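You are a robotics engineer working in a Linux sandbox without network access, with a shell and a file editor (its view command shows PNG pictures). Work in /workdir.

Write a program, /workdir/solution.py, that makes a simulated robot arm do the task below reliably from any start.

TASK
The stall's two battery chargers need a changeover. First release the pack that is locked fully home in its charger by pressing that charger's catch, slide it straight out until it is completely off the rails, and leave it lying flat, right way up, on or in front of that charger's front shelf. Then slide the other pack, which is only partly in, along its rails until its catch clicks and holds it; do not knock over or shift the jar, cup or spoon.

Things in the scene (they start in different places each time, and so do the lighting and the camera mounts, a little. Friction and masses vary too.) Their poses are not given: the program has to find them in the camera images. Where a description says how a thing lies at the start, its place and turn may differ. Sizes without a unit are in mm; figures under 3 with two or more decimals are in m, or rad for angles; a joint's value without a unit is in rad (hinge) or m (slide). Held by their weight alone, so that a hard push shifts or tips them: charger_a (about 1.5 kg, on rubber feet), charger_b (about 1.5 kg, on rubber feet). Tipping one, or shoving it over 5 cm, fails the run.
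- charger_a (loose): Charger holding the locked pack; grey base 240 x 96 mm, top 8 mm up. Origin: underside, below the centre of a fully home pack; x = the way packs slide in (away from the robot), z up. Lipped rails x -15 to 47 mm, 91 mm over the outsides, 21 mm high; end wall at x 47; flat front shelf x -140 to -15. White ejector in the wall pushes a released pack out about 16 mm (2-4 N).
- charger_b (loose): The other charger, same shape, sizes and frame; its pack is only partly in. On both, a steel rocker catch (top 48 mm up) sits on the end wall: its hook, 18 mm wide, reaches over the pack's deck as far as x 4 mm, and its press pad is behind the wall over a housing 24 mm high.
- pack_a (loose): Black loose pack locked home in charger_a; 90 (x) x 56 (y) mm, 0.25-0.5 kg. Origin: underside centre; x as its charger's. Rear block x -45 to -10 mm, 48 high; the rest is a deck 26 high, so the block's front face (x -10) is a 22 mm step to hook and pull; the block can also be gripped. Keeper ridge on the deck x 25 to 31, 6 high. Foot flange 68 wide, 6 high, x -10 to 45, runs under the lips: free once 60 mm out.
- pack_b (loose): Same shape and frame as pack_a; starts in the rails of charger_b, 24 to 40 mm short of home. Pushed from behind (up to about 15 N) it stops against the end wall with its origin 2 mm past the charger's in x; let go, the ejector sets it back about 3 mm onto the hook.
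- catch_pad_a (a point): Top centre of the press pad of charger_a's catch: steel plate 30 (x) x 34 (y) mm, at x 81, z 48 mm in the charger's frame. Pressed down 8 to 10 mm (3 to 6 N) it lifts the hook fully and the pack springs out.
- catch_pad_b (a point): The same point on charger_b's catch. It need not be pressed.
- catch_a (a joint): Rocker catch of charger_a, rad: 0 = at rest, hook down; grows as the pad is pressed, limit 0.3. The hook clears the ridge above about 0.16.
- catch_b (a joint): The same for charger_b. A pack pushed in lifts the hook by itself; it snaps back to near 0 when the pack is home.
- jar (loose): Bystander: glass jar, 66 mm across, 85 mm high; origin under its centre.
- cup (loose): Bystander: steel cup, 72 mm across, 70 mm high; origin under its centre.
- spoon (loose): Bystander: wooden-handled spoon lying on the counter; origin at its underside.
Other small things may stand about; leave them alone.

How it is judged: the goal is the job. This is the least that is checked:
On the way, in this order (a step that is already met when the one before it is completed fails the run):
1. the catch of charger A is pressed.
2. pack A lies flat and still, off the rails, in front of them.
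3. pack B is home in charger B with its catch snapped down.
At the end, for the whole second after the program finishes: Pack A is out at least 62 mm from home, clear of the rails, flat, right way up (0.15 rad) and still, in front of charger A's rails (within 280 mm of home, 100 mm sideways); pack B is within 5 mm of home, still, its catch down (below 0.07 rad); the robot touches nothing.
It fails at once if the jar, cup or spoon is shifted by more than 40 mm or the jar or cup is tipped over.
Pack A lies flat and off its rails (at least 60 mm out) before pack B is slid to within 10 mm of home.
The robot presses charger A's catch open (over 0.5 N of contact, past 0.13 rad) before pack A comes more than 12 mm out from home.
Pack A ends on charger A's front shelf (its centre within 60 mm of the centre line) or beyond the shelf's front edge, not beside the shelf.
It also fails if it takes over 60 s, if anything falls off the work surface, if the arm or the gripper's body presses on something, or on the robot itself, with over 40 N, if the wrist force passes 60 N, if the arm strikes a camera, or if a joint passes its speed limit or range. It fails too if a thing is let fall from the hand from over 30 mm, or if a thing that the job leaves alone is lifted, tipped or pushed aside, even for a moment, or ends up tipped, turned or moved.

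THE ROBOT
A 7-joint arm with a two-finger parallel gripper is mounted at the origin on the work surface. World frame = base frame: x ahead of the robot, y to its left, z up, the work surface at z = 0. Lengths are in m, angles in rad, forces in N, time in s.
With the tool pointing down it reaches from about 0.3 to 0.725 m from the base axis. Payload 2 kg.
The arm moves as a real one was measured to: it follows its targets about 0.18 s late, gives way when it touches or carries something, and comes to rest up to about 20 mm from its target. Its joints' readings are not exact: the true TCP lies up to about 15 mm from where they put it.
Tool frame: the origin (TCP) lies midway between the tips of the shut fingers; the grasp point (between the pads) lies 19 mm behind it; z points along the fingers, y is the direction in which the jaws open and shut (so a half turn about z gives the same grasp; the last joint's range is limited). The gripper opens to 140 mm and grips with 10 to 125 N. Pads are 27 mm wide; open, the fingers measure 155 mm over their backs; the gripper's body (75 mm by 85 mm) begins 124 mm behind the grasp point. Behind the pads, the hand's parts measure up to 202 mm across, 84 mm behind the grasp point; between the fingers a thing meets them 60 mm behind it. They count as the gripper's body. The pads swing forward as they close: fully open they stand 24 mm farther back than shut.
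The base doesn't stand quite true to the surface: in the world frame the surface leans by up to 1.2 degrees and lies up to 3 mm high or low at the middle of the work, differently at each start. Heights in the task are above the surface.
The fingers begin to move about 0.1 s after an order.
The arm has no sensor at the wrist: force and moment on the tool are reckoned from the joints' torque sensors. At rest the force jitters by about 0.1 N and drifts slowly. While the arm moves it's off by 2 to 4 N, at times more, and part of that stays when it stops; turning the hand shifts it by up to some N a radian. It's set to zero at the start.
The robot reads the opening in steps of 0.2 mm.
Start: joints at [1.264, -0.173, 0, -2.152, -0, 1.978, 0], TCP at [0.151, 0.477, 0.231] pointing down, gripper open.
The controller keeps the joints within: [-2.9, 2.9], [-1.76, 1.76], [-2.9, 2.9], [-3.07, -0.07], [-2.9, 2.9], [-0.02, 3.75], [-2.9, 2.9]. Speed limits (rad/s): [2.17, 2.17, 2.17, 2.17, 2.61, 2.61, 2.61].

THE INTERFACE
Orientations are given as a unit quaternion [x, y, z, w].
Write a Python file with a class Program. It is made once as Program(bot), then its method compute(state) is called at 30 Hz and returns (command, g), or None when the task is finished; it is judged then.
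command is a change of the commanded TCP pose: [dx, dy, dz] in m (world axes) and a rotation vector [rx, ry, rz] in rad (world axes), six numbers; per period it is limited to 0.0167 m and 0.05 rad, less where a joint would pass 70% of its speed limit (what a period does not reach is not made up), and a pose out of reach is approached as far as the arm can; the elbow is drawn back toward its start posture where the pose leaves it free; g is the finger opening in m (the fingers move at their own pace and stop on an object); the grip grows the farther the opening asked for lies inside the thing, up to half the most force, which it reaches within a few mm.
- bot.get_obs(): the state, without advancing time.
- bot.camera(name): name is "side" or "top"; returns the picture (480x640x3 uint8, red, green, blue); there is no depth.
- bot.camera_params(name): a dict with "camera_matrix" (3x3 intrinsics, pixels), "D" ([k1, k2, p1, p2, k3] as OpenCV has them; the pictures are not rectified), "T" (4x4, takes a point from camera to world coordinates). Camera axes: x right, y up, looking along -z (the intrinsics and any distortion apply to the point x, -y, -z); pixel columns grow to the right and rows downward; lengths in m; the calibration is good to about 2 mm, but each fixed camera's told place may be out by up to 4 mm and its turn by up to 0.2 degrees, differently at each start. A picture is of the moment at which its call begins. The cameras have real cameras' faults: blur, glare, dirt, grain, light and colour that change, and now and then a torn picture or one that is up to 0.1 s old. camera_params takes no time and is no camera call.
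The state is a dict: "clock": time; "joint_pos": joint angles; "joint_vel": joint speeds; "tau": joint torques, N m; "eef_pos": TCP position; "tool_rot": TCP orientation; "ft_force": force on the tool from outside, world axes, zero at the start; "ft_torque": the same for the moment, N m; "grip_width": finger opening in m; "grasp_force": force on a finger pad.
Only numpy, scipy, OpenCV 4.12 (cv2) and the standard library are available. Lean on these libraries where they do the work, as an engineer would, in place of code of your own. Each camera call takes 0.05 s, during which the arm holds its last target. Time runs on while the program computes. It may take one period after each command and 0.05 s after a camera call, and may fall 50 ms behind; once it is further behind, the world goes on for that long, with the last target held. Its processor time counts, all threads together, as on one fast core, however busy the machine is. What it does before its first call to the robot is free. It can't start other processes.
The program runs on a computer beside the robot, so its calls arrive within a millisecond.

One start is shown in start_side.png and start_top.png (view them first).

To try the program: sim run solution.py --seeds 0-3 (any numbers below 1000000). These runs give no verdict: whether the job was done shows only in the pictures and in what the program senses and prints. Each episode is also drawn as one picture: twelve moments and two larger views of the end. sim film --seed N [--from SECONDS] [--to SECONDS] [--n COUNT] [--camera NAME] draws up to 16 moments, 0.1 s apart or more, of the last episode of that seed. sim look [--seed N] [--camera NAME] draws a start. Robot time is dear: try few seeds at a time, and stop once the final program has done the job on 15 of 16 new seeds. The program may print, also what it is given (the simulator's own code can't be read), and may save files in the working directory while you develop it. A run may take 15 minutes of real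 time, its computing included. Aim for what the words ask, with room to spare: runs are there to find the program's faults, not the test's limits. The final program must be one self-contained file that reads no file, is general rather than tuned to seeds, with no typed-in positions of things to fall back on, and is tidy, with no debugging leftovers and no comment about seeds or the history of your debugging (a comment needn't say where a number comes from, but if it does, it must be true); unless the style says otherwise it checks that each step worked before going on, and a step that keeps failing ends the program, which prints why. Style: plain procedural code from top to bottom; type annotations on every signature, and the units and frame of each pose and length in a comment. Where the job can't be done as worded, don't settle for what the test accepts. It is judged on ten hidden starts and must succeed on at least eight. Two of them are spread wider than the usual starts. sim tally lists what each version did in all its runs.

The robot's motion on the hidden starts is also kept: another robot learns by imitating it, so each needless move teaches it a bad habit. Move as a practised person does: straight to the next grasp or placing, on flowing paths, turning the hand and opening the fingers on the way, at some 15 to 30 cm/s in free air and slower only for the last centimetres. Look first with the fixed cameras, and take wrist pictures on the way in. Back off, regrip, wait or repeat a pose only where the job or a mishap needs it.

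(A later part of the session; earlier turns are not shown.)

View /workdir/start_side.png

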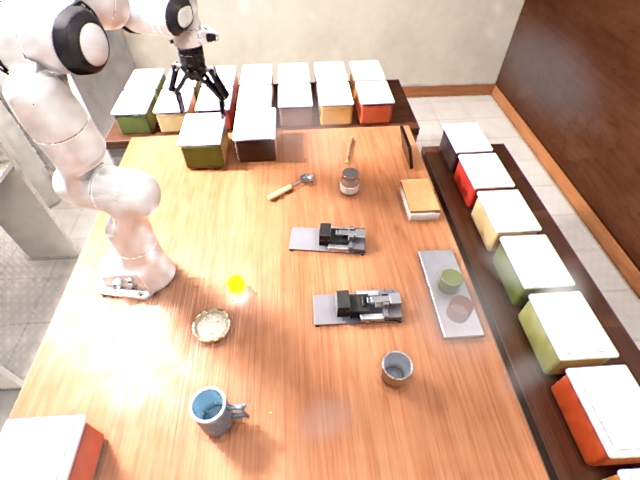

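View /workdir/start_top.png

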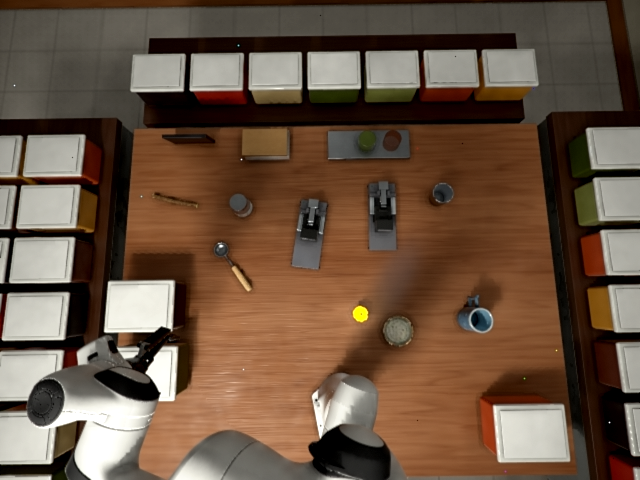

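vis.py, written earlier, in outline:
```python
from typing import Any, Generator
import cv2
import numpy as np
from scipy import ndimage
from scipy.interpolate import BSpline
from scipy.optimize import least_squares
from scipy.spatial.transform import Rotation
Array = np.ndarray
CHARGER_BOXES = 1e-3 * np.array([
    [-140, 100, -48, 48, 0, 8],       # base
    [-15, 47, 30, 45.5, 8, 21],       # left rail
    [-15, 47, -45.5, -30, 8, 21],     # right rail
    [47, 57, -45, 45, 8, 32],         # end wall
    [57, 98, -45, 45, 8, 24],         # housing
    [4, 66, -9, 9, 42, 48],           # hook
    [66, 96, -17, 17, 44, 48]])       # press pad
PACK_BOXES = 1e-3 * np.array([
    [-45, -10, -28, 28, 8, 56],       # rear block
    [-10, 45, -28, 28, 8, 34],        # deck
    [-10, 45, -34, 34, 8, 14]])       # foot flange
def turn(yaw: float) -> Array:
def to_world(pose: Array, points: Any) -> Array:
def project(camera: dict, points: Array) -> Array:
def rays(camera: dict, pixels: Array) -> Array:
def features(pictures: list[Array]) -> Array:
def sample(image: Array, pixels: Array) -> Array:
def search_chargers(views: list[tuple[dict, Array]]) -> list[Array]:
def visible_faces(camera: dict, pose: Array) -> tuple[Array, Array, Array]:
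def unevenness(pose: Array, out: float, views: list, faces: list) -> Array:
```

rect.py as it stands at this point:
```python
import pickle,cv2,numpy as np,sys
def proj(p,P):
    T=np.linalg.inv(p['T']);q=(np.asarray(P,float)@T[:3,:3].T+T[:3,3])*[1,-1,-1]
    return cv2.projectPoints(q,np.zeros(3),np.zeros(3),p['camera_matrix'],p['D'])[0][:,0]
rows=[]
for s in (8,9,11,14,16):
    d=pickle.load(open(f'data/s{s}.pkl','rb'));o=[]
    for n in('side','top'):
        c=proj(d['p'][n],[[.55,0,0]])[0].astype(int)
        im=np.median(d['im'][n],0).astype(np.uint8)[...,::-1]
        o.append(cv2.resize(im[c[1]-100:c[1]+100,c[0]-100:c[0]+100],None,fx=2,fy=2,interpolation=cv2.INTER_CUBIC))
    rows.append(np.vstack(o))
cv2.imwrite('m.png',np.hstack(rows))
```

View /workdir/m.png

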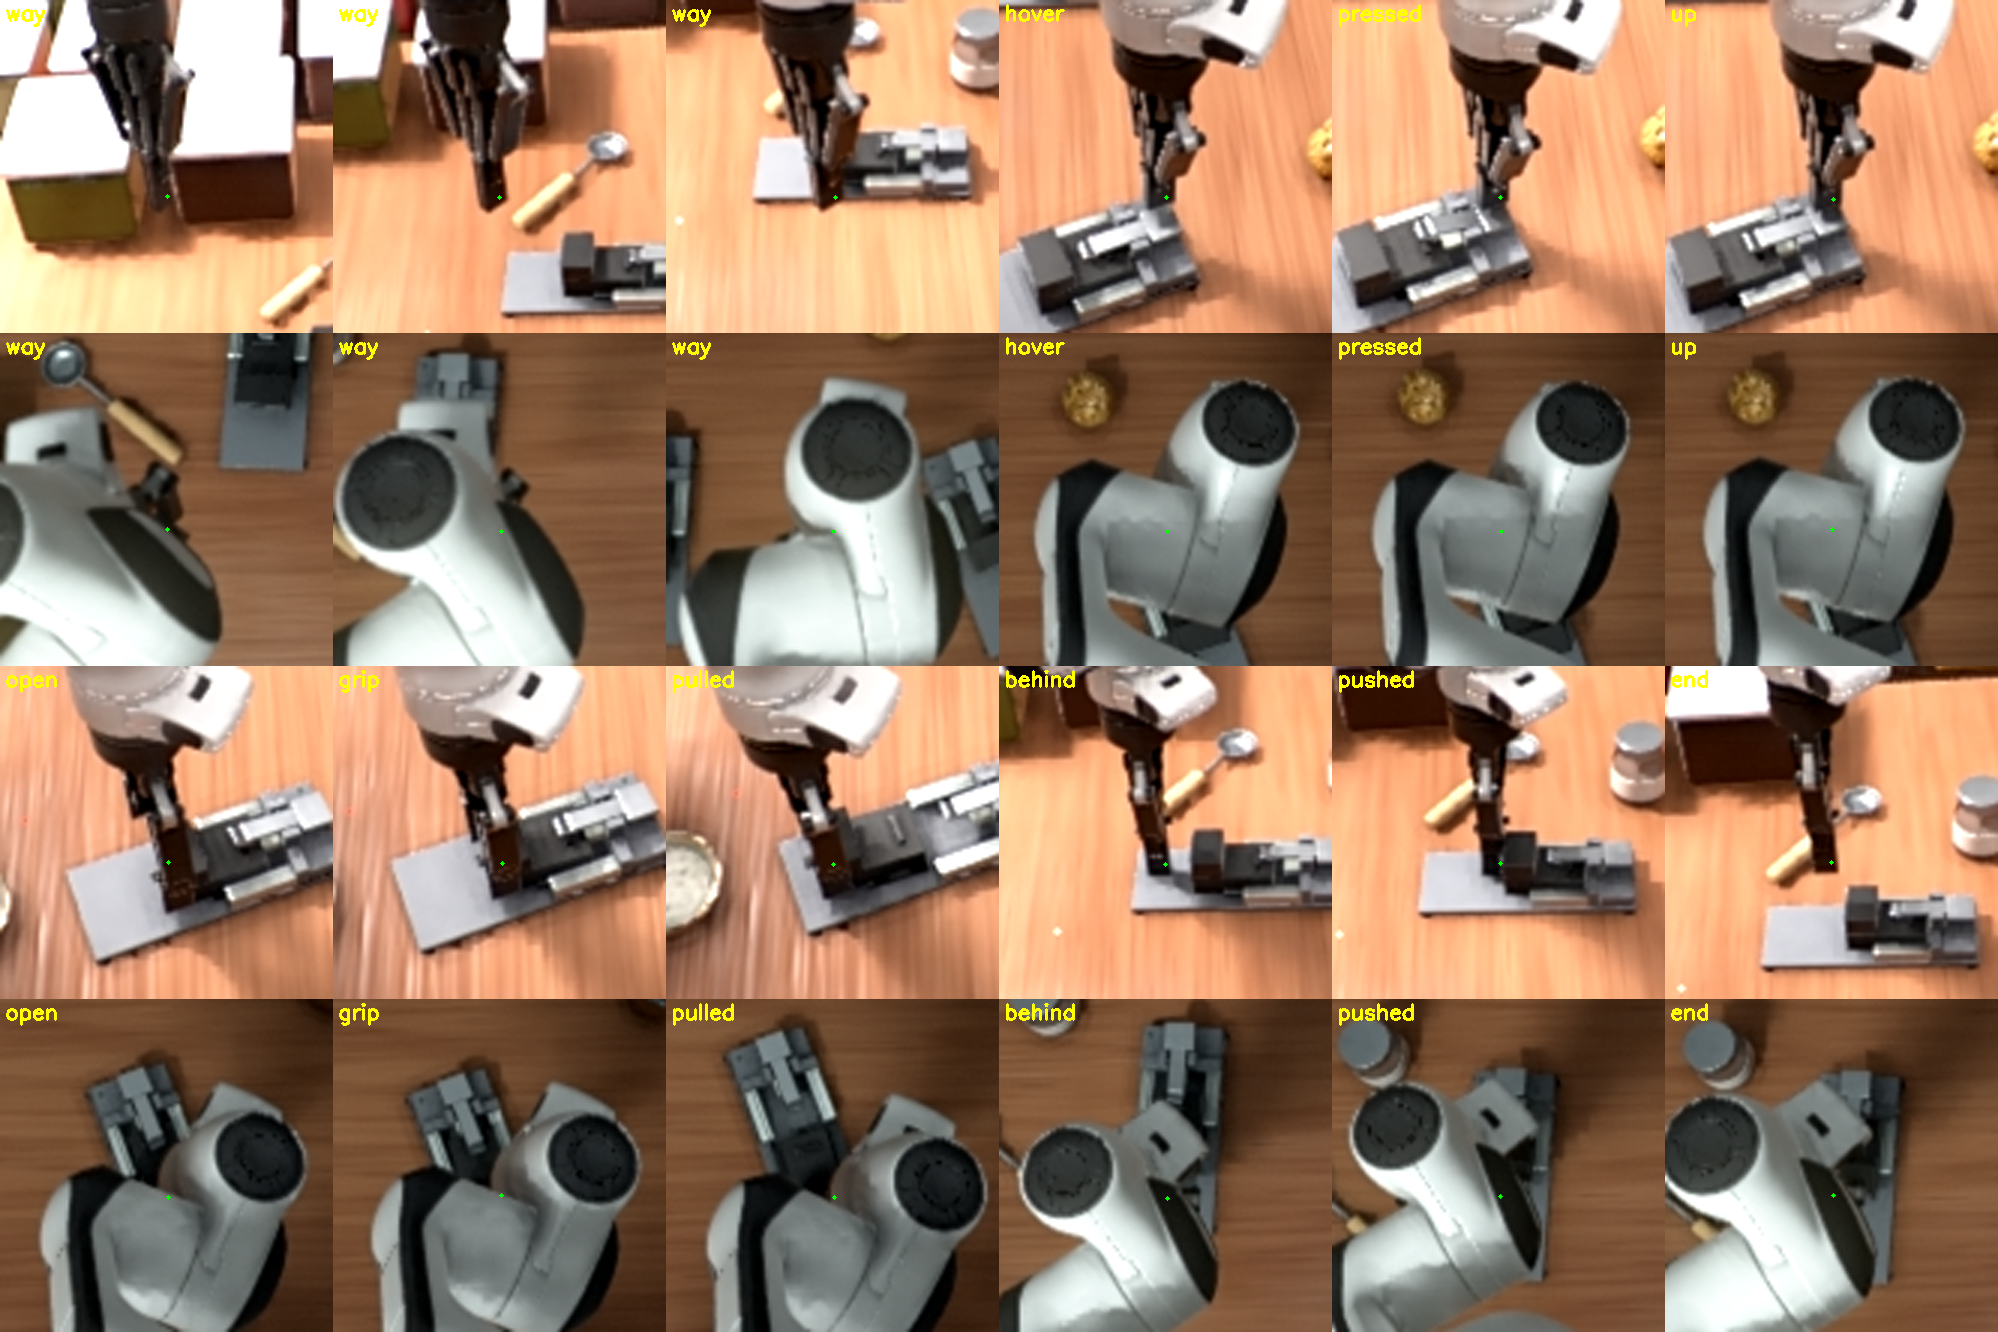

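```bash
cd /workdir; cat > t2.py <<'E'
from vis import *
import pickle
np.set_printoptions(precision=1,suppress=True,linewidth=200,floatmode='fixed')
d=pickle.load(open('data/e1.pkl','rb'));cam=d['p']['side']
for nm in 'AB':
    P,c=fit_charger([(cam,features(d['im']['side']))],d[nm],[0,1,3,4]);print(nm,P*1e3,c)
    for tag,st,ims in d['pics'][3:]:
        for o in ((.016,.07) if nm=='A' else (.01,)):
            Q=P.copy();Q[4]=o
            q,c=fit_charger([(cam,features([ims['side']]))],Q,[0,1,3,4]);print('  ',tag,(q-P)[:4]*1e3,round(q[4]*1e3,1),round(c,3),end='')
        print()
for tag,st,g,tr,yaw,grip in d['log']:
    if 8.3<st['clock']<9.3 or 21.5<st['clock']<22.5 or 4<st['clock']<4.3:
        C=d['B'] if tag=='push' else d['A'];R=turn(C[3]);print(round(st['clock'],2),(st['eef_pos']-C[:3])@R*1e3,st['ft_force']@R,round(st['grasp_force'],2))
o=[]
for tag,st,ims in [d['pics'][i] for i in (1,2,3,4,9,11)]:
    u=project(cam,st['eef_pos'][None])[0];c=u.astype(int)-[0,12];S=10
    im=cv2.resize(cv2.getRectSubPix(ims['side'],(61,61),(float(c[0]),float(c[1])))[...,::-1],None,fx=S,fy=S,interpolation=cv2.INTER_CUBIC)
    R=Rotation.from_quat(st['tool_rot']).as_matrix()
    for z in (0,-.03,-.06):
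        P=np.array([[-.0135,-.0075,z],[.0135,-.0075,z],[.0135,.0075,z],[-.0135,.0075,z]])@R.T+st['eef_pos']
        cv2.polylines(im,[np.int32((project(cam,P)-c+30.5)*S)],True,(0,255,0))
    o.append(im)
cv2.imwrite('m.png',np.vstack([np.hstack(o[:3]),np.hstack(o[3:])]))
E
python3 t2.py
```

View /workdir/m.png

```text
A [ 448.0 -153.7  -13.1  302.9   -0.4] 0.13783928025561232
   hover [ 0.2 -0.5  0.0 -8.2] 0.5 0.191   hover [ 0.2 -0.6  0.0 13.4] 94.6 0.252
   pressed [-0.0 -0.4  0.0 -1.0] 14.2 0.204   pressed [ 1.0  0.3  0.0 -4.7] 53.1 0.244
   up [ 0.4 -0.2  0.0 -4.1] 14.1 0.196   up [0.5 0.7 0.0 0.7] 52.6 0.244
   open [-0.4  0.0  0.0 -3.6] 16.6 0.169   open [0.9 0.1 0.0 4.1] 58.9 0.216
   grip [-0.0  0.5  0.0  6.3] 15.3 0.205   grip [ 0.6  0.8  0.0 10.0] 57.1 0.221
   pulled [-1.3 -0.8  0.0 24.8] 12.0 0.318   pulled [-0.4  0.9  0.0  8.1] 69.3 0.19
   behind [-0.2  0.8  0.0  2.4] 13.6 0.267   behind [ -0.1   2.4   0.0 -17.8] 65.4 0.145
   pushed [-0.1  0.4  0.0  5.1] 13.9 0.272   pushed [ -0.2   2.4   0.0 -18.1] 65.5 0.15
   end [-0.1  0.7  0.0  3.1] 13.4 0.262   end [ -0.3   2.3   0.0 -16.6] 65.1 0.149
B [465.3 237.6 -10.9 -78.9  23.1] 0.13422069099325945
   hover [-2.1  1.7  0.0 39.6] 26.6 0.286
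   pressed [-1.3  3.0  0.0 37.6] -10.4 0.302
   up [-1.1  1.3  0.0 32.6] -7.3 0.321
   open [  4.3   1.4   0.0 -44.2] 11.1 0.277
   grip [  5.0   0.4   0.0 -23.5] 9.5 0.293
   pulled [ 0.8 -0.3  0.0 -0.8] 23.2 0.184
   behind [ 1.2 -0.4  0.0  5.1] 25.0 0.217
   pushed [ 5.9 -1.3  0.0 -2.6] 3.2 0.189
   end [  8.1  -1.6   0.0 -18.9] 34.3 0.144
4.02 [ 21.1 241.8 193.2] [-2.6  3.1  0.2] 0.0
4.05 [ 22.6 234.1 191.3] [-2.6  1.7 -0.2] 0.0
4.08 [ 24.2 226.1 189.4] [-1.8  2.7 -2.4] 0.0
4.12 [ 25.9 218.0 187.7] [-2.3  0.1  0.6] 0.0
4.15 [ 27.6 209.8 186.0] [-3.0  2.2  0.3] 0.0
4.18 [ 29.3 201.6 184.4] [-2.4  0.4 -0.4] 0.0
4.22 [ 31.1 193.5 182.8] [-4.0  1.6 -1.4] 0.0
4.25 [ 32.9 185.4 181.2] [-3.9  1.9  0.5] 0.0
4.28 [ 34.6 177.3 179.6] [-3.9  3.4  0.0] 0.0
8.32 [87.9  1.3 74.2] [-4.1  0.4  1.2] 0.0
8.35 [88.0  1.2 73.2] [-4.9  0.5  1.2] 0.0
8.38 [88.1  1.1 72.1] [-4.2  1.5  1.7] 0.0
8.42 [88.1  1.0 71.0] [-4.2  2.1  0.6] 0.0
8.45 [88.2  0.9 69.9] [-4.1  1.9 -0.1] 0.0
8.48 [88.3  0.8 68.8] [-3.9  1.7  1.7] 0.0
8.52 [88.4  0.7 67.8] [-5.0  2.3  4.3] 2.08
8.55 [88.6  0.6 67.0] [-5.1  2.6  5.7] 2.39
8.58 [88.7  0.7 66.7] [-5.5  1.9  5.4] 2.33
8.62 [88.7  0.7 66.7] [-5.7  2.5  5.7] 2.16
8.65 [88.7  0.7 66.7] [-5.5  2.3  5.8] 2.36
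8.68 [88.7  0.7 66.7] [-5.8  2.3  6.0] 2.3
8.72 [88.8  0.6 66.6] [-5.9  2.5  5.9] 2.35
8.75 [88.8  0.6 66.6] [-5.7  2.6  6.2] 2.36
8.78 [88.8  0.6 66.4] [-5.5  3.1  6.2] 2.43
8.82 [88.9  0.6 66.2] [-6.0  2.7  6.9] 2.52
8.85 [89.0  0.6 65.8] [-6.0  2.9  7.4] 2.63
8.88 [89.1  0.6 65.4] [-6.2  2.8  7.7] 2.75
8.92 [89.2  0.6 64.9] [-6.8  3.0  7.9] 2.89
8.95 [89.4  0.6 64.4] [-6.4  3.0  7.0] 2.86
8.98 [89.5  0.6 63.7] [-6.1  3.4  7.1] 3.08
9.02 [89.6  0.6 63.1] [-6.0  2.2  7.4] 3.26
9.05 [89.7  0.6 62.5] [-5.3  2.7  8.2] 3.43
9.08 [89.8  0.6 61.9] [-5.1  1.7  8.6] 3.58
9.12 [89.8  0.6 61.5] [-7.2  2.0 14.5] 6.47
9.15 [89.8  0.6 61.5] [-7.4  2.2 14.4] 5.31
9.18 [89.8  0.6 61.5] [-7.2  2.3 14.7] 6.18
9.22 [89.8  0.6 61.5] [-7.4  2.5 15.2] 5.98
9.25 [89.8  0.6 61.4] [-7.2  2.7 15.2] 6.15
9.28 [89.8  0.6 61.4] [-7.3  3.0 15.5] 6.43
21.52 [-58.6   5.3  29.7] [-16.5   1.7   5.7] 4.89
21.55 [-58.2   5.3  29.7] [-15.5   1.8   5.5] 4.51
21.58 [-57.4   5.4  29.7] [-13.3   1.4   3.6] 3.86
21.62 [-56.3   5.5  29.7] [-15.6   0.8   5.2] 4.44
21.65 [-55.2   5.5  29.7] [-15.8   1.0   4.6] 4.28
21.68 [-54.0   5.5  29.7] [-15.6   0.7   4.7] 4.21
21.72 [-52.8   5.5  29.6] [-16.0   1.4   4.5] 4.36
21.75 [-51.6   5.5  29.6] [-15.0   1.6   4.4] 4.35
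21.78 [-50.6   5.4  29.6] [-13.5   2.2   4.5] 4.45
21.82 [-49.5   5.4  29.6] [-14.4   2.5   5.0] 4.44
21.85 [-48.6   5.3  29.6] [-13.0   1.7   2.9] 2.62
21.88 [-47.1   5.4  29.6] [-17.2   1.5   7.3] 6.43
21.92 [-47.0   5.0  29.6] [-19.5   1.5   7.8] 6.24
21.95 [-47.1   4.8  29.7] [-17.5   0.2   3.3] 4.87
21.98 [-47.1   4.8  29.6] [-19.7   0.4   6.1] 6.1
22.02 [-47.2   4.7  29.7] [-18.6   0.3   4.4] 5.52
22.05 [-47.2   4.7  29.7] [-19.1   0.7   5.9] 6.19
22.08 [-47.2   4.6  29.7] [-18.9   0.7   5.6] 6.12
22.12 [-47.2   4.6  29.7] [-19.5   0.9   5.9] 6.36
22.15 [-47.2   4.5  29.7] [-19.9   1.0   6.4] 6.63
22.18 [-47.2   4.4  29.8] [-20.3   1.3   6.4] 6.79
22.22 [-47.2   4.3  29.8] [-20.6   0.9   6.6] 7.03
22.25 [-47.3   4.3  29.8] [-20.6   0.7   7.1] 7.2
22.28 [-47.1   4.2  29.8] [-19.4   0.1   6.1] 6.36
22.32 [-46.6   4.2  29.8] [-19.7   0.7   6.5] 6.51
22.35 [-45.8   4.2  29.8] [-19.2   1.2   6.8] 6.35
22.38 [-44.8   4.2  29.8] [-18.2   1.4   6.6] 6.13
22.42 [-43.9   4.2  29.8] [-19.2   1.3   6.3] 6.19
22.45 [-43.0   4.2  29.7] [-19.2   1.0   6.0] 6.13
22.48 [-42.3   4.2  29.7] [-18.4   1.2   6.5] 6.16
```

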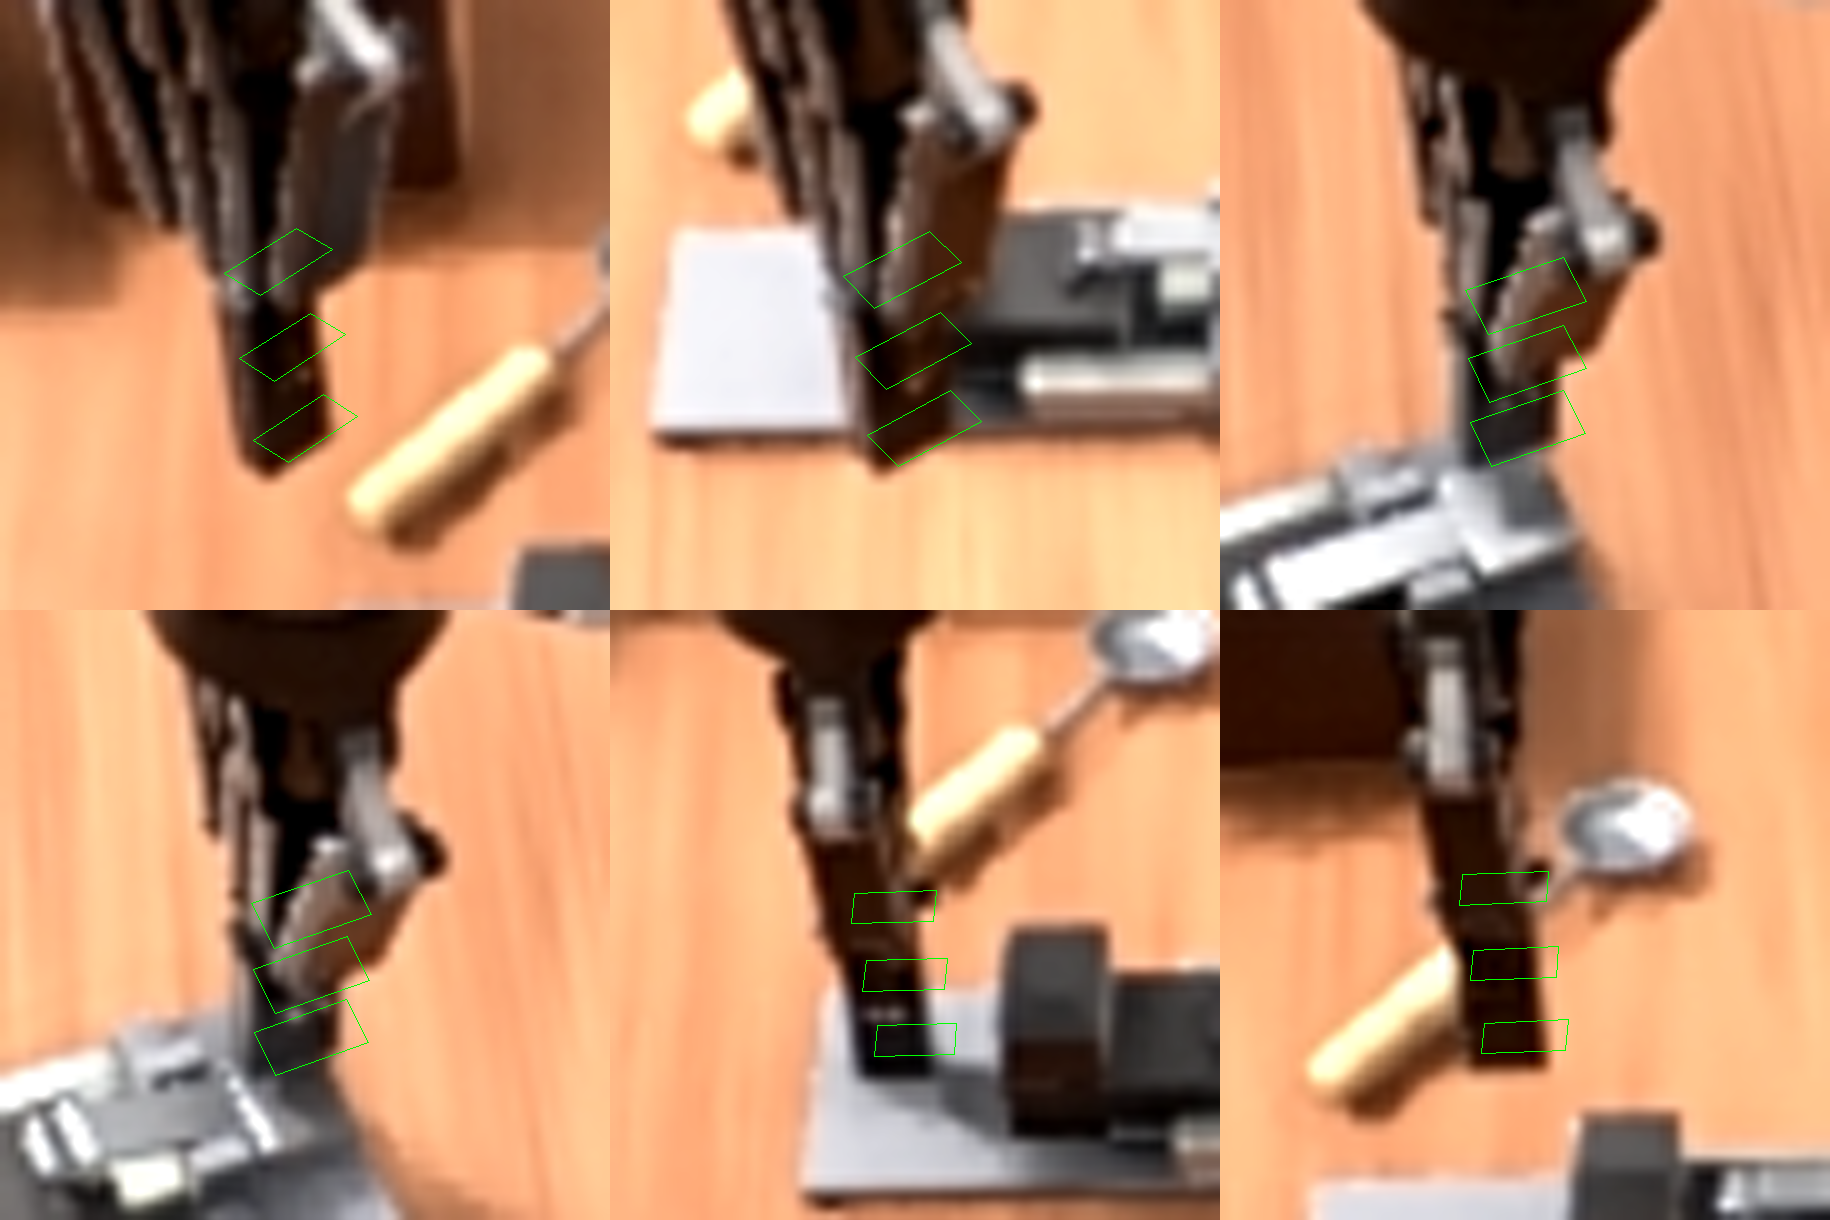

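```bash
cd /workdir; cat > solution.py <<'E'
"""Battery changeover: release and draw out the locked pack, then push the other pack home.

Units are m, rad, s and N unless a comment says otherwise. Frames:
  world    the robot's base frame as the side camera sees it; the arm's readings differ from it by
           a bias, which is measured on the way in by watching the fingertips and by touch
  charger  origin under the centre of a fully home pack, x the way packs slide in, z up
  tool     origin at the TCP, z along the fingers, y the way the jaws open
A charger's "pose" is [x, y, z, yaw] in the world frame; a pack's "out" is how far it lies short of
home along its charger's x.
"""
from types import SimpleNamespace
from typing import Any, Iterator, Optional

import cv2
import numpy as np
from numpy.typing import ArrayLike
from scipy import ndimage
from scipy.interpolate import BSpline
from scipy.optimize import least_squares
from scipy.spatial.transform import Rotation

cv2.setNumThreads(1)

Array = np.ndarray
Command = tuple[Array, float]
Motion = Iterator[Command]

# Shapes, as boxes [x0, x1, y0, y1, z0, z1] written in mm and kept in m, charger frame.
CHARGER_BOXES = 1e-3 * np.array([
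    [-140, 100, -48, 48, 0, 8],     # base
    [-15, 47, 30, 45.5, 8, 21],     # left rail
    [-15, 47, -45.5, -30, 8, 21],   # right rail
    [47, 57, -45, 45, 8, 32],       # end wall
    [57, 98, -45, 45, 8, 24]])      # housing
CATCH_BOXES = 1e-3 * np.array([
    [4, 20, -9, 9, 42, 48],         # hook, in three lengths so that it can tilt
    [20, 38, -9, 9, 42, 48],
    [38, 66, -9, 9, 42, 48],
    [66, 96, -17, 17, 44, 48]])     # press pad
PACK_BOXES = 1e-3 * np.array([
    [-45, -10, -28, 28, 8, 56],     # rear block
    [-10, 45, -28, 28, 8, 34]])     # deck
FINGERTIP_BOX = 1e-3 * np.array([-13.5, 13.5, -7, 7, -30, 0])   # both tips, shut; tool frame

# Places and lengths, m, charger frame.
PIVOT_X = 0.051                             # axis of the catch
PRESS_POINT = np.array([0.089, 0, 0.048])   # TCP with the fingertips on the pad's outer two thirds
GRIP_POINT = np.array([-0.029, 0, 0.031])   # TCP when gripping the block of a home pack
PUSH_POINT = np.array([-0.0585, 0, 0.030])  # TCP when touching the back of a home pack
WALL_OUT = -0.002                           # a pack against the end wall
PARKED_OUT = 0.082                          # where the released pack is left, wholly on the shelf
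CLEAR_OUT = 0.068                           # least that is accepted as off the rails

# Finger openings, m.
SHUT, ON_BLOCK, AROUND_BLOCK = 0.0, 0.050, 0.088
BLOCK_WIDTH = 0.056

PERIOD = 1 / 30         # s
LAG = 0.21              # s by which the arm trails its target, friction included
CRUISE_SPEED = 0.27     # m/s
TOUCH_SPEED = 0.045     # m/s
ACCELERATION = 0.7      # m/s^2
ATTEMPTS = 3
ALONG, UP = np.array([1.0, 0, 0]), np.array([0, 0, 1.0])


class StepFailed(Exception):
    """A step of the job did not work; the message says why."""


# ---------------------------------------------------------------- geometry

def turn(yaw: float) -> Array:
    """Rotation matrix for a turn of yaw (rad) about z."""
    return cv2.Rodrigues(yaw * UP)[0]


def to_world(pose: Array, points: ArrayLike) -> Array:
    """Points (m) taken from the charger frame to the world frame."""
    return np.asarray(points) @ turn(pose[3]).T + pose[:3]


def to_charger(pose: Array, points: Array) -> Array:
    """Points (m) taken from the world frame to the charger frame."""
    return (points - pose[:3]) @ turn(pose[3])


def corners(boxes: Array) -> Array:
    """Corner points (m) of boxes, in the boxes' own frame."""
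    return np.vstack([np.stack(np.meshgrid(*box), -1).reshape(-1, 3) for box in boxes.reshape(-1, 3, 2)])


def project(camera: dict, points: Array) -> Array:
    """Pixels (column, row) of points (m, world frame)."""
    local = (points - camera["T"][:3, 3]) @ camera["T"][:3, :3] * [1, -1, -1]
    return cv2.projectPoints(local, np.zeros(3), np.zeros(3), camera["camera_matrix"], camera["D"])[0][:, 0]


def rays(camera: dict, pixels: Array) -> Array:
    """Unit directions (world frame) in which pixels (column, row) look."""
    flat = cv2.undistortPoints(pixels[:, None].astype(float), camera["camera_matrix"], camera["D"])[:, 0]
    directions = (np.c_[flat, np.ones(len(flat))] * [1, -1, -1]) @ camera["T"][:3, :3].T
    return directions / np.linalg.norm(directions, axis=1, keepdims=True)


# ---------------------------------------------------------------- seeing

def features(pictures: list[Array]) -> Array:
    """Log brightness and log red-to-blue ratio of the pictures' median; wood is red, lit or shaded."""
    rgb = np.float32(pictures[0] if len(pictures) == 1 else np.median(pictures, axis=0))
    logs = cv2.log(cv2.GaussianBlur(rgb, (0, 0), 0.7) + 0.25 * rgb.mean() + 1)
    return cv2.transform(logs, np.array([[1 / 3, 1 / 3, 1 / 3], [1, 0, -1]]))


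def sample(image: Array, pixels: Array) -> Array:
    """The image's values at pixels (column, row), one row per channel."""
    return np.array([ndimage.map_coordinates(channel, pixels.T[::-1], order=1, mode="nearest")
                     for channel in np.moveaxis(image, 2, 0)])


def search_chargers(views: list[tuple[dict, Array]]) -> list[Array]:
    """Rough poses of the two best matches to a grey base with a black pack on it."""
    cell, half = 0.005, 32                                              # m per cell; template radius in cells
    xs, ys = np.arange(0.15, 0.95, cell), np.arange(-0.62, 0.62, cell)  # m, world: all that lies within reach
    plane = np.stack(np.meshgrid(xs, ys, [0.02], indexing="ij"), -1).reshape(-1, 3)
    plans = [sample(image, project(camera, plane)).reshape(2, len(xs), len(ys)) for camera, image in views]
    span = cell * np.arange(-half, half + 1)
    patch = np.stack(np.meshgrid(span, span, [0.0], indexing="ij"), -1)[:, :, 0]
    yaws = np.radians(np.arange(-54, 55, 6))
    scores = np.zeros((len(yaws), len(xs) - 2 * half, len(ys) - 2 * half))
    for score, yaw in zip(scores, yaws):
        x, y, _ = np.moveaxis(abs(patch @ turn(yaw) + 0.02 * ALONG), -1, 0)     # m from the base's middle
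        pack, base, around = (x < 0.045) & (y < 0.03), (x < 0.12) & (y < 0.048), (x < 0.14) & (y < 0.068)
        for brightness, redness in plans:
            for plan, low, region in ((brightness, pack, base), (redness, base, around)):
                match = cv2.matchTemplate(plan, np.float32(~low), cv2.TM_CCOEFF_NORMED, mask=np.float32(region))
                score += np.where(abs(match) <= 1, match, 0)
    poses = []
    for _ in range(2):
        k, i, j = np.unravel_index(scores.argmax(), scores.shape)
        poses.append(np.array([xs[i + half], ys[j + half], 0.0, yaws[k]]))
        scores[:, max(i - 30, 0):i + 31, max(j - 16, 0):j + 17] = -np.inf
    return poses


def model(out: float, catch: float = 0.0) -> Array:
    """Boxes (m, charger frame) of a charger with its pack at out (m) and its catch at an angle (rad)."""
    lift = catch * (PIVOT_X - CATCH_BOXES[:, :2].mean(axis=1))
    return np.vstack([CHARGER_BOXES, CATCH_BOXES + np.outer(lift, [0, 0, 0, 0, 1, 1]),
                      PACK_BOXES - out * np.array([1, 1, 0, 0, 0, 0])])


def pixels_over(camera: dict, pose: Array, boxes: Array) -> Array:
    """Dithered pixels (column, row) that cover boxes (m, charger frame) and a rim around them."""
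    outline = np.zeros((480, 640), np.uint8)
    hull = cv2.convexHull(np.int32(project(camera, to_world(pose, corners(boxes))).round()))
    cv2.fillConvexPoly(outline, hull, 1)
    pixels = cv2.findNonZero(cv2.dilate(outline, np.ones((7, 7), np.uint8)))[:, 0]
    return pixels + np.random.default_rng(0).uniform(-0.5, 0.5, pixels.shape)


def cast(camera: dict, pose: Array, directions: Array, boxes: Array) -> tuple[Array, Array]:
    """Where rays meet the boxes or the counter (m, charger frame), and a number for the face each meets."""
    eye, sight = to_charger(pose, camera["T"][:3, 3]), directions @ turn(pose[3])
    planes = np.float32(boxes.reshape(-1, 3, 2) - eye[:, None])
    inverse = np.ascontiguousarray(1 / sight.T, np.float32)
    low, high = planes[:, :, :1] * inverse, planes[:, :, 1:] * inverse
    entries = np.minimum(low, high)
    depths = entries.max(axis=1)
    depths[depths > np.maximum(low, high).min(axis=1)] = np.inf
    box, depth = depths.argmin(axis=0), depths.min(axis=0)
    hit = np.isfinite(depth)
    points = eye + sight * np.where(hit, depth, -eye[2] / sight[:, 2])[:, None]
    face = hit * (1 + 3 * box + entries[box, :, np.arange(len(box))].argmax(axis=1))
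    # The counter and the base are too large to be evenly lit, so they are split into tiles.
    tile = (face <= 3) * (2 * np.digitize(points[:, 0], [-0.1, -0.015, 0.05]) + (points[:, 1] > 0))
    return points, 8 * face + tile


def unevenness(values: Array, faces: Array) -> Array:
    """Each value's departure from the mean of its face, in standard deviations of its channel."""
    counts = np.bincount(faces)[faces]
    return np.concatenate([(row - np.bincount(faces, row)[faces] / counts) / (row.std() + 1e-6) for row in values])


def best_model(camera: dict, image: Array, pose: Array, models: list[Array]) -> int:
    """Index of the model whose faces divide the picture most cleanly."""
    pixels = pixels_over(camera, pose, np.vstack([models[0], models[-1]]))
    values, directions = sample(image, pixels), rays(camera, pixels)
    return int(np.argmin([np.mean(unevenness(values, cast(camera, pose, directions, boxes)[1]) ** 2)
                          for boxes in models]))


def measure_out(camera: dict, image: Array, pose: Array, farthest: float) -> float:
    """How far out (m) the pack lies, looking as far as farthest (m)."""
    outs = np.arange(0, farthest, 0.008)
    outs = outs[best_model(camera, image, pose, [model(out) for out in outs])] + np.linspace(-0.006, 0.006, 9)
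    return float(outs[best_model(camera, image, pose, [model(out) for out in outs])])


def measure_catch(camera: dict, image: Array, pose: Array, out: float) -> float:
    """The catch's angle (rad), with the pack at out (m)."""
    angles = np.arange(-0.09, 0.31, 0.03)
    return float(angles[best_model(camera, image, pose, [model(out, angle) for angle in angles])])


def misfit(steps: Array, camera: dict, image: Array, height: float, points: Array, faces: Array) -> Array:
    """Unevenness of the faces with the charger at steps = [x, y, yaw] (m, rad, world frame) and height (m)."""
    return unevenness(sample(image, project(camera, to_world(np.insert(steps, 2, height), points))), faces)


def misfit_slopes(steps: Array, *rest: Any) -> Array:
    """Jacobian of misfit, over nudges (m, m, rad) large enough to ride over the pixels' grain."""
    here = misfit(steps, *rest)
    return np.transpose([(misfit(steps + nudge, *rest) - here) / nudge.sum() for nudge in np.diag([3e-4, 3e-4, 3e-3])])


def fit_charger(camera: dict, image: Array, pose: Array, farthest: float) -> SimpleNamespace:
    """Refine a pose in one picture, keeping its height; also the pack's out (m) and the variance share unexplained."""
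    for _ in range(3):
        out = measure_out(camera, image, pose, farthest)
        points, faces = cast(camera, pose, rays(camera, pixels_over(camera, pose, model(out))), model(out))
        fit = least_squares(misfit, pose[[0, 1, 3]], misfit_slopes, x_scale=[1, 1, 10], xtol=2e-4, max_nfev=5,
                            args=(camera, image, pose[2], points, faces))
        pose = np.insert(fit.x, 2, pose[2])
    return SimpleNamespace(pose=pose, out=out, unexplained=float(np.mean(fit.fun ** 2)))


def sight_fingertips(camera: dict, picture: Array, background: Array, state: dict) -> Optional[Array]:
    """The TCP's reading less its seen place (m, world frame, across the line of sight); None if unclear."""
    zoom, radius, reach = 4, 26, 11     # the window's radius and the search's reach are in pixels
    tcp = state["eef_pos"]
    expected = project(camera, tcp[None])[0]
    now, before = (cv2.resize(cv2.getRectSubPix(np.float32(rgb[..., 0]), (2 * radius + 1,) * 2, tuple(expected)),
                              None, fx=zoom, fy=zoom) for rgb in (picture, background))
    before *= np.median(now[-8 * zoom:] + 1) / np.median(before[-8 * zoom:] + 1)
    black, bright = np.percentile(now, 3), np.percentile(before, 75)
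    contrast = np.maximum(before - black, 1)
    # +1 where a black finger hides the background, -1 where it shows, 0 where it is too dark to tell.
    hidden = (2 * np.clip((before - now) / contrast, 0, 1) - 1) * np.minimum(1.5 * contrast / max(bright - black, 1), 1)

    tips = project(camera, Rotation.from_quat(state["tool_rot"]).apply(corners(FINGERTIP_BOX)) + tcp)
    tips = (tips - expected + radius - reach + 0.5) * zoom - 0.5
    inside = np.zeros(((2 * (radius - reach) + 1) * zoom,) * 2, np.float32)
    cv2.fillConvexPoly(inside, cv2.convexHull(np.int32(tips.round())), 1)
    rim = cv2.dilate(inside, np.ones((6 * zoom + 1,) * 2, np.uint8)) - inside
    rim[:int(tips[:, 1].min()) + 3 * zoom] = 0      # the fingers go on upward
    scores = cv2.matchTemplate(np.float32(hidden), (inside - rim) / (inside + rim).sum(), cv2.TM_CCORR)
    _, score, _, place = cv2.minMaxLoc(scores)
    if score < 0.55:
        return None
    eye = camera["T"][:3, 3]
    seen = rays(camera, (expected + np.array(place) / zoom - reach)[None])[0]
    return tcp - eye - seen * np.linalg.norm(tcp - eye)


# ---------------------------------------------------------------- moving

def make_arm(bot: Any) -> SimpleNamespace:
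    """Everything that is remembered from one period to the next."""
    state = bot.get_obs()
    pointing = Rotation.from_quat(state["tool_rot"]).apply(ALONG)
    goal = np.r_[state["eef_pos"], 0, 0, np.arctan2(pointing[1], pointing[0])]
    return SimpleNamespace(
        bot=bot, state=state, camera=bot.camera_params("side"),
        background=None,                    # the side picture before the arm came into it
        goal=goal,                          # wanted TCP [x, y, z, 0, 0, yaw], pointing down; m, rad, world frame
        goals=[np.r_[state["clock"], goal]],    # recent goals, each after its time in s
        sent=goal.copy(),                   # the controller's target, laid out like goal
        trim=np.zeros(6),                   # added to the goal against the arm's friction and sag
        error=np.zeros(6),                  # how far the arm last was from where it was due
        opening=state["grip_width"],        # m
        sightings=[], sighted_at=0.0,       # results of sight_fingertips; time (s) of the last try
        depth_bias=np.zeros(3),             # m, world frame: the bias along the line of sight
        bias=np.zeros(3))                   # m, world frame: the whole bias, reading less true place


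def tip(arm: SimpleNamespace) -> Array:
    """Where the TCP is (m, world frame)."""
    return arm.state["eef_pos"] - arm.bias


def load(arm: SimpleNamespace) -> float:
    """Force (N) on the two finger pads together."""
    return 2 * float(arm.state["grasp_force"])


def step(arm: SimpleNamespace, goal: Array, steer: bool = True) -> Command:
    """One period's command toward goal (laid out like arm.goal). Without steer the arm is left to give way."""
    clock = arm.state["clock"]
    if steer:
        times, *tracks = np.transpose(arm.goals)
        due = np.array([np.interp(clock - LAG, times, track) for track in tracks])
        twist = Rotation.from_euler("xz", [np.pi, due[5]]) * Rotation.from_quat(arm.state["tool_rot"]).inv()
        arm.error = np.r_[due[:3] - arm.state["eef_pos"], twist.as_rotvec()]
        limit = np.repeat([0.025, 0.06], 3)     # m, rad
        arm.trim = np.clip(arm.trim + 2.0 * PERIOD * arm.error, -limit, limit)
    if len(arm.sightings) >= 2:
        arm.bias = arm.bias + 0.2 * (np.median(arm.sightings[-5:], axis=0) + arm.depth_bias - arm.bias)
    reading = goal + np.r_[arm.bias, 0, 0, 0]
    arm.goal, arm.goals = goal, arm.goals[-15:] + [np.r_[clock, reading]]
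    change = reading + arm.trim + 0.5 * arm.error - arm.sent
    change /= max(1, np.linalg.norm(change[:3]) / 0.014, np.linalg.norm(change[3:]) / 0.04)
    arm.sent = arm.sent + change
    return change, arm.opening


def ease_off(arm: SimpleNamespace) -> None:
    """Bring the goal back to where the TCP is, so that it stops leaning on what it touches."""
    arm.goal = np.r_[tip(arm), arm.goal[3:]]
    arm.goals = [np.r_[arm.state["clock"], arm.state["eef_pos"], arm.goal[3:]]]


def path(arm: SimpleNamespace, points: ArrayLike, yaw: float, end_speed: float = 0.02,
         speed: float = CRUISE_SPEED) -> Iterator[Array]:
    """Goals, one a period, on a curve that rounds points (m, world frame) and ends on the last, turned to yaw (rad)."""
    start, began = arm.goal, arm.state["clock"] - PERIOD
    points = np.vstack([start[:3], points])
    degree = min(2, len(points) - 1)
    knots = np.r_[np.zeros(degree), np.linspace(0, 1, len(points) - degree + 1), np.ones(degree)]
    curve = BSpline(knots, points, degree)(np.linspace(0, 1, 200))
    lengths = np.r_[0, np.linalg.norm(np.diff(curve, axis=0), axis=1)]
    gone = np.cumsum(lengths)
    left = gone[-1] - gone
    speeds = np.minimum(np.sqrt(0.02 ** 2 + 2 * ACCELERATION * gone), end_speed + 3.0 * left).clip(max=speed)
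    times = np.cumsum(lengths / speeds)
    elapsed = 0.0
    while elapsed < times[-1]:
        elapsed = arm.state["clock"] - began
        turned = np.sin(np.pi / 2 * min(elapsed / (0.8 * times[-1]), 1)) ** 2
        yield np.r_[[np.interp(elapsed, times, track) for track in curve.T], 0, 0, start[5] + turned * (yaw - start[5])]


def advance(arm: SimpleNamespace, direction: Array) -> Command:
    """One period at touch speed along a unit direction (world frame), steering only while nothing is touched."""
    return step(arm, arm.goal + np.r_[TOUCH_SPEED * PERIOD * direction, 0, 0, 0], steer=load(arm) < 0.5)


def watch_fingertips(arm: SimpleNamespace, target: Array) -> None:
    """Take a sighting now and then while the shut fingers close in on target (m, world frame)."""
    near = 0.025 < np.linalg.norm(tip(arm) - target) < 0.25
    if near and arm.state["grip_width"] < 0.002 and arm.state["clock"] > arm.sighted_at + 0.2:
        arm.sighted_at = arm.state["clock"]
        sighting = sight_fingertips(arm.camera, arm.bot.camera("side"), arm.background, arm.state)
        if sighting is not None:
            arm.sightings.append(sighting)


def learn_height(arm: SimpleNamespace, height: float) -> None:
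    """Settle the bias along the line of sight, knowing by touch that the TCP is at height (m, world frame)."""
    sight = tip(arm) - arm.camera["T"][:3, 3]
    shift = sight * (tip(arm)[2] - height) / sight[2]
    arm.depth_bias, arm.bias = arm.depth_bias + shift, arm.bias + shift
    arm.goal = arm.goal - np.r_[shift, 0, 0, 0]


def look(arm: SimpleNamespace, count: int) -> Array:
    """Features of count fresh side pictures."""
    return features([arm.bot.camera("side") for _ in range(count)])


# ---------------------------------------------------------------- the job

def find_chargers(arm: SimpleNamespace) -> list[SimpleNamespace]:
    """Both chargers as fit_charger gives them, the one with the locked pack first."""
    side, top = ([arm.bot.camera(name) for _ in range(3)] for name in ("side", "top"))
    arm.background = np.median(side, axis=0)
    views = [(arm.camera, features([arm.background])), (arm.bot.camera_params("top"), features(top))]
    chargers = []
    for rough in search_chargers(views):
        charger, from_top = (fit_charger(camera, image, rough, 0.05) for camera, image in views)
        if min(charger.unexplained, from_top.unexplained) > 0.35 or np.linalg.norm(
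                (charger.pose - from_top.pose)[:2]) > 0.035:
            raise StepFailed("the two cameras do not agree on two chargers")
        charger.pose[3] = (charger.pose[3] + from_top.pose[3]) / 2
        charger.out = (2 * charger.out + from_top.out) / 3      # the side view shows the pack's ends best
        chargers.append(charger)
    chargers.sort(key=lambda charger: charger.out)
    if chargers[1].out - chargers[0].out < 0.008:
        raise StepFailed("cannot tell which pack is the locked one")
    return chargers


def pack_is_out(arm: SimpleNamespace, charger: SimpleNamespace, least: float) -> bool:
    """Update charger.out and tell whether it reaches least (m); a glance that says no is followed by a careful look."""
    charger.out = measure_out(arm.camera, look(arm, 1), charger.pose, least + 0.04)
    if charger.out < least:
        seen = fit_charger(arm.camera, look(arm, 3), charger.pose, least + 0.04)
        charger.pose, charger.out = seen.pose, seen.out
    return charger.out >= least


def press_pad(arm: SimpleNamespace, pad: Array) -> Motion:
    """Go down onto pad (m, world frame) until the catch reaches its stop."""
    resting_force, touched = arm.state["ft_force"][2], False
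    while load(arm) < 9 and arm.state["ft_force"][2] - resting_force < 18 and arm.goal[2] > pad[2] - 0.045:
        depth = pad[2] - tip(arm)[2]
        if depth > (0.009 if touched else 0.02):
            return
        if not touched and load(arm) > 1:
            touched = True
            learn_height(arm, pad[2])
        yield advance(arm, -UP)


def release_pack(arm: SimpleNamespace, charger: SimpleNamespace) -> Motion:
    """Press the catch with the shut fingers until the pack is seen to have sprung out."""
    arm.opening = SHUT
    for attempt in range(ATTEMPTS):
        pad = to_world(charger.pose, PRESS_POINT)
        heights = [0.17 if attempt == 0 else 0.1, 0.012]      # m above the pad
        for goal in path(arm, pad + np.outer(heights, UP), charger.pose[3], TOUCH_SPEED):
            watch_fingertips(arm, pad)
            yield step(arm, goal)
        yield from press_pad(arm, pad)
        released = pack_is_out(arm, charger, 0.007)
        ease_off(arm)
        if released:
            return
    raise StepFailed("the locked pack does not spring out when its catch is pressed")


def work_fingers(arm: SimpleNamespace, opening: float) -> Motion:
    """Hold still until the fingers grip, or are well on their way to opening (m)."""
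    closing = opening < arm.state["grip_width"]
    arm.opening, deadline = opening, arm.state["clock"] + 0.8
    while arm.state["clock"] < deadline:
        if load(arm) > 60 if closing else arm.state["grip_width"] > BLOCK_WIDTH + 0.004:
            return
        yield step(arm, arm.goal, steer=False)


def draw_out_pack(arm: SimpleNamespace, charger: SimpleNamespace) -> Motion:
    """Grip the released pack by its block, slide it off the rails and let go of it on the shelf."""
    for _ in range(ATTEMPTS):
        pose, yaw = charger.pose, charger.pose[3]
        grip, inward = to_world(pose, GRIP_POINT - charger.out * ALONG), turn(yaw) @ ALONG
        over = pose[2] + 0.095      # m, world z: clear of the catch and the block
        for goal in path(arm, [np.r_[arm.goal[:2], over], np.r_[grip[:2], over], grip], yaw):
            if load(arm) < 1:
                arm.opening = AROUND_BLOCK
            yield step(arm, goal)
        yield from work_fingers(arm, ON_BLOCK)
        if abs(arm.state["grip_width"] - BLOCK_WIDTH) < 0.004:
            ease_off(arm)
            parked = tip(arm) - (PARKED_OUT - charger.out) * inward
            resting_force = arm.state["ft_force"]
            # The arm gives way under the drag, so it aims beyond the place and stops on nearing it.
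            for goal in path(arm, [parked - 0.035 * inward], yaw, speed=0.12):
                if (tip(arm) - parked) @ inward < 0.006 or (arm.state["ft_force"] - resting_force) @ inward > 25:
                    break
                yield step(arm, goal, steer=False)
        ease_off(arm)
        yield from work_fingers(arm, AROUND_BLOCK)
        if pack_is_out(arm, charger, CLEAR_OUT):
            return
    raise StepFailed("the released pack does not come off its rails")


def push_to_wall(arm: SimpleNamespace, pose: Array) -> Motion:
    """Push along the rails until the pack stops at the end wall; pushing on would slide the charger."""
    inward, wall = turn(pose[3]) @ ALONG, to_world(pose, PUSH_POINT - WALL_OUT * ALONG)
    resting_force = arm.state["ft_force"]
    gaps = []       # m still to go, one a period
    while (arm.goal[:3] - wall) @ inward < 0.06 and (resting_force - arm.state["ft_force"]) @ inward < 26:
        gaps.append((wall - tip(arm)) @ inward)
        stalled = len(gaps) > 2 and gaps[-3] - gaps[-1] < 0.0004 and load(arm) > 6
        if gaps[-1] < (0.005 if stalled else -0.006):
            return
        yield advance(arm, inward)


def seat_pack(arm: SimpleNamespace, charger: SimpleNamespace) -> Motion:
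    """Push the other pack home with the shut fingers, lift away and see that its catch holds it."""
    for _ in range(ATTEMPTS):
        pose, yaw = charger.pose, charger.pose[3]
        back, inward = to_world(pose, PUSH_POINT - charger.out * ALONG), turn(yaw) @ ALONG
        behind = back - 0.028 * inward
        over = pose[2] + 0.125      # m, world z: clear of the packs, the jar and the cup
        points = [np.r_[arm.goal[:2], over - 0.05], np.r_[arm.goal[:2], over], np.r_[behind[:2], over],
                  behind, back - 0.006 * inward]
        for goal in path(arm, points, yaw, TOUCH_SPEED):
            if tip(arm)[2] > pose[2] + 0.06:
                arm.opening = SHUT
            watch_fingertips(arm, back)
            yield step(arm, goal)
        yield from push_to_wall(arm, pose)
        ease_off(arm)
        clear = tip(arm) - 0.025 * inward
        for goal in path(arm, [clear, clear + 0.08 * UP], yaw, 0.06):
            yield step(arm, goal, steer=False)
        for _ in range(round(LAG / PERIOD)):
            yield step(arm, arm.goal, steer=False)
        image = look(arm, 3)
        charger = fit_charger(arm.camera, image, pose, 0.05)
        if charger.out < 0.005 and measure_catch(arm.camera, image, charger.pose, charger.out) < 0.1:
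            return
    raise StepFailed("the second pack does not latch when it is pushed home")


def changeover(arm: SimpleNamespace) -> Motion:
    """The whole job, one command a period."""
    try:
        locked, partly_in = find_chargers(arm)
        yield step(arm, arm.goal)       # brings the state up to date after the long look
        yield from release_pack(arm, locked)
        yield from draw_out_pack(arm, locked)
        yield from seat_pack(arm, partly_in)
        print("Changeover done.")
    except StepFailed as failure:
        print(f"Stopped: {failure}.")


class Program:
    """Hands the job's commands to the robot."""

    def __init__(self, bot: Any) -> None:
        self.arm = make_arm(bot)
        self.commands = changeover(self.arm)

    def compute(self, state: dict) -> Optional[Command]:
        self.arm.state = state
        return next(self.commands, None)
E
cat > t3.py <<'E'
from solution import *
import pickle,time
np.set_printoptions(precision=1,suppress=True,linewidth=200,floatmode='fixed')
for s in (0,1,8,9,11,14,16):
    d=pickle.load(open(f'data/s{s}.pkl','rb'));t=time.process_time()
    views=[(d['p'][n],features(d['im'][n][:3])) for n in('side','top')]
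    for p in search_chargers(views):
        print(s,end=' ')
        for v in views:
            c=fit_charger(*v,p,.05);print(c.pose*1e3,f'{c.out*1e3:.1f} {c.unexplained:.2f} catch {measure_catch(*v,c.pose,c.out):.2f}',end=' | ')
        print(round(time.process_time()-t,2))
d=pickle.load(open('data/e1.pkl','rb'));cam=d['p']['side'];bg=np.median(d['im']['side'],0)
C=[fit_charger(cam,features([bg]),d[n],.05) for n in 'AB']
for tag,st,ims in d['pics']:
    t=time.process_time();s=sight_fingertips(cam,ims['side'],bg,st);print(tag,None if s is None else s*1e3,round(time.process_time()-t,3),end=' ')
    for c in C:
        t=time.process_time();im=features([ims['side']]);o=measure_out(cam,im,c.pose,.108);t=time.process_time()-t
        f=fit_charger(cam,im,c.pose,.108)
        print(f'| {o*1e3:.1f} {t:.3f}s fit {f.out*1e3:.1f} catch {measure_catch(cam,im,f.pose,f.out):.2f}',end='')
    print()
E
OPENBLAS_NUM_THREADS=1 python3 t3.py
```

```text
0 [ 552.9 -109.9    0.0  161.8] 38.5 0.16 catch -0.03 | [ 558.8 -108.6    0.0  156.3] 38.5 0.15 catch -0.06 | 0.93
0 [ 574.3  240.0    0.0 -324.9] 0.0 0.18 catch 0.09 | [ 579.7  237.8    0.0 -335.9] 0.0 0.21 catch -0.09 | 1.2
1 [466.4 226.1   0.0 -76.6] 24.0 0.13 catch 0.00 | [462.4 236.5   0.0 -64.5] 22.5 0.12 catch 0.03 | 0.87
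1 [ 448.3 -161.8    0.0  300.8] -1.5 0.13 catch 0.03 | [ 445.6 -151.3    0.0  316.5] 1.5 0.11 catch 0.00 | 1.26
8 [483.0 -64.6   0.0 -89.9] 33.5 0.14 catch 0.03 | [485.4 -60.7   0.0 -88.7] 33.5 0.15 catch -0.03 | 0.81
8 [549.0 244.2   0.0 197.2] 0.0 0.12 catch 0.09 | [550.9 249.5   0.0 198.0] 0.0 0.12 catch -0.09 | 1.09
9 [610.9 164.5   0.0 286.6] 27.0 0.15 catch -0.09 | [620.5 167.0   0.0 291.7] 25.5 0.18 catch 0.00 | 0.77
9 [490.4 -13.7   0.0 187.1] 1.5 0.16 catch -0.03 | [498.3 -13.6   0.0 194.8] 0.0 0.15 catch -0.09 | 1.09
11 [ 481.7 -238.0    0.0 -253.7] 32.0 0.16 catch -0.06 | [ 477.2 -238.0    0.0 -265.1] 27.5 0.14 catch -0.09 | 1.24
11 [ 590.0   88.0    0.0 -316.6] 1.5 0.14 catch 0.00 | [ 584.1   87.6    0.0 -326.5] 0.0 0.16 catch -0.03 | 1.64
14 [497.3 -80.3   0.0 255.4] 6.5 0.16 catch -0.03 | [496.0 -75.1   0.0 252.4] 54.0 0.14 catch -0.03 | 0.92
14 [515.5  70.2   0.0 163.2] 32.0 0.12 catch -0.03 | [513.7  76.5   0.0 151.8] 49.5 0.14 catch -0.03 | 1.29
16 [470.3 268.4   0.0 248.7] 28.5 0.10 catch 0.09 | [470.2 268.5   0.0 246.3] 27.0 0.16 catch 0.09 | 1.1
16 [ 458.6  -92.9    0.0 -107.2] 0.0 0.12 catch -0.03 | [ 457.2  -95.3    0.0 -108.8] 1.5 0.18 catch 0.03 | 1.47
way None 0.005 | -1.5 0.031s fit -1.5 catch -0.03| 24.0 0.030s fit 25.5 catch 0.00
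way [6.1 3.0 2.5] 0.005 | -1.5 0.046s fit -1.5 catch -0.03| 24.0 0.045s fit 24.0 catch 0.00
way None 0.009 | -1.5 0.048s fit 0.0 catch 0.00| 61.0 0.034s fit 62.5 catch -0.03
hover [5.4 1.2 1.1] 0.007 | -1.5 0.043s fit -3.0 catch 0.15| 59.0 0.033s fit 59.0 catch 0.09
pressed None 0.007 | 13.0 0.045s fit 13.0 catch 0.30| 74.0 0.033s fit 74.0 catch -0.09
up [ 6.5 11.0  7.7] 0.007 | 13.0 0.043s fit 14.5 catch 0.15| 76.5 0.036s fit 76.5 catch -0.06
open None 0.007 | 19.0 0.046s fit 19.0 catch 0.03| 45.0 0.031s fit 43.0 catch -0.09
grip None 0.005 | 16.0 0.040s fit 16.0 catch 0.00| 40.0 0.031s fit 41.5 catch -0.09
pulled None 0.007 | 69.0 0.041s fit 70.5 catch -0.09| 24.0 0.033s fit 25.5 catch 0.00
behind [7.4 6.5 5.9] 0.006 | 65.5 0.042s fit 65.5 catch -0.09| 24.0 0.033s fit 27.0 catch -0.03
pushed None 0.009 | 65.5 0.048s fit 65.5 catch -0.09| 13.0 0.022s fit 19.5 catch -0.09
end None 0.006 | 65.5 0.041s fit 65.5 catch -0.09| 27.0 0.042s fit -3.0 catch 0.09
```

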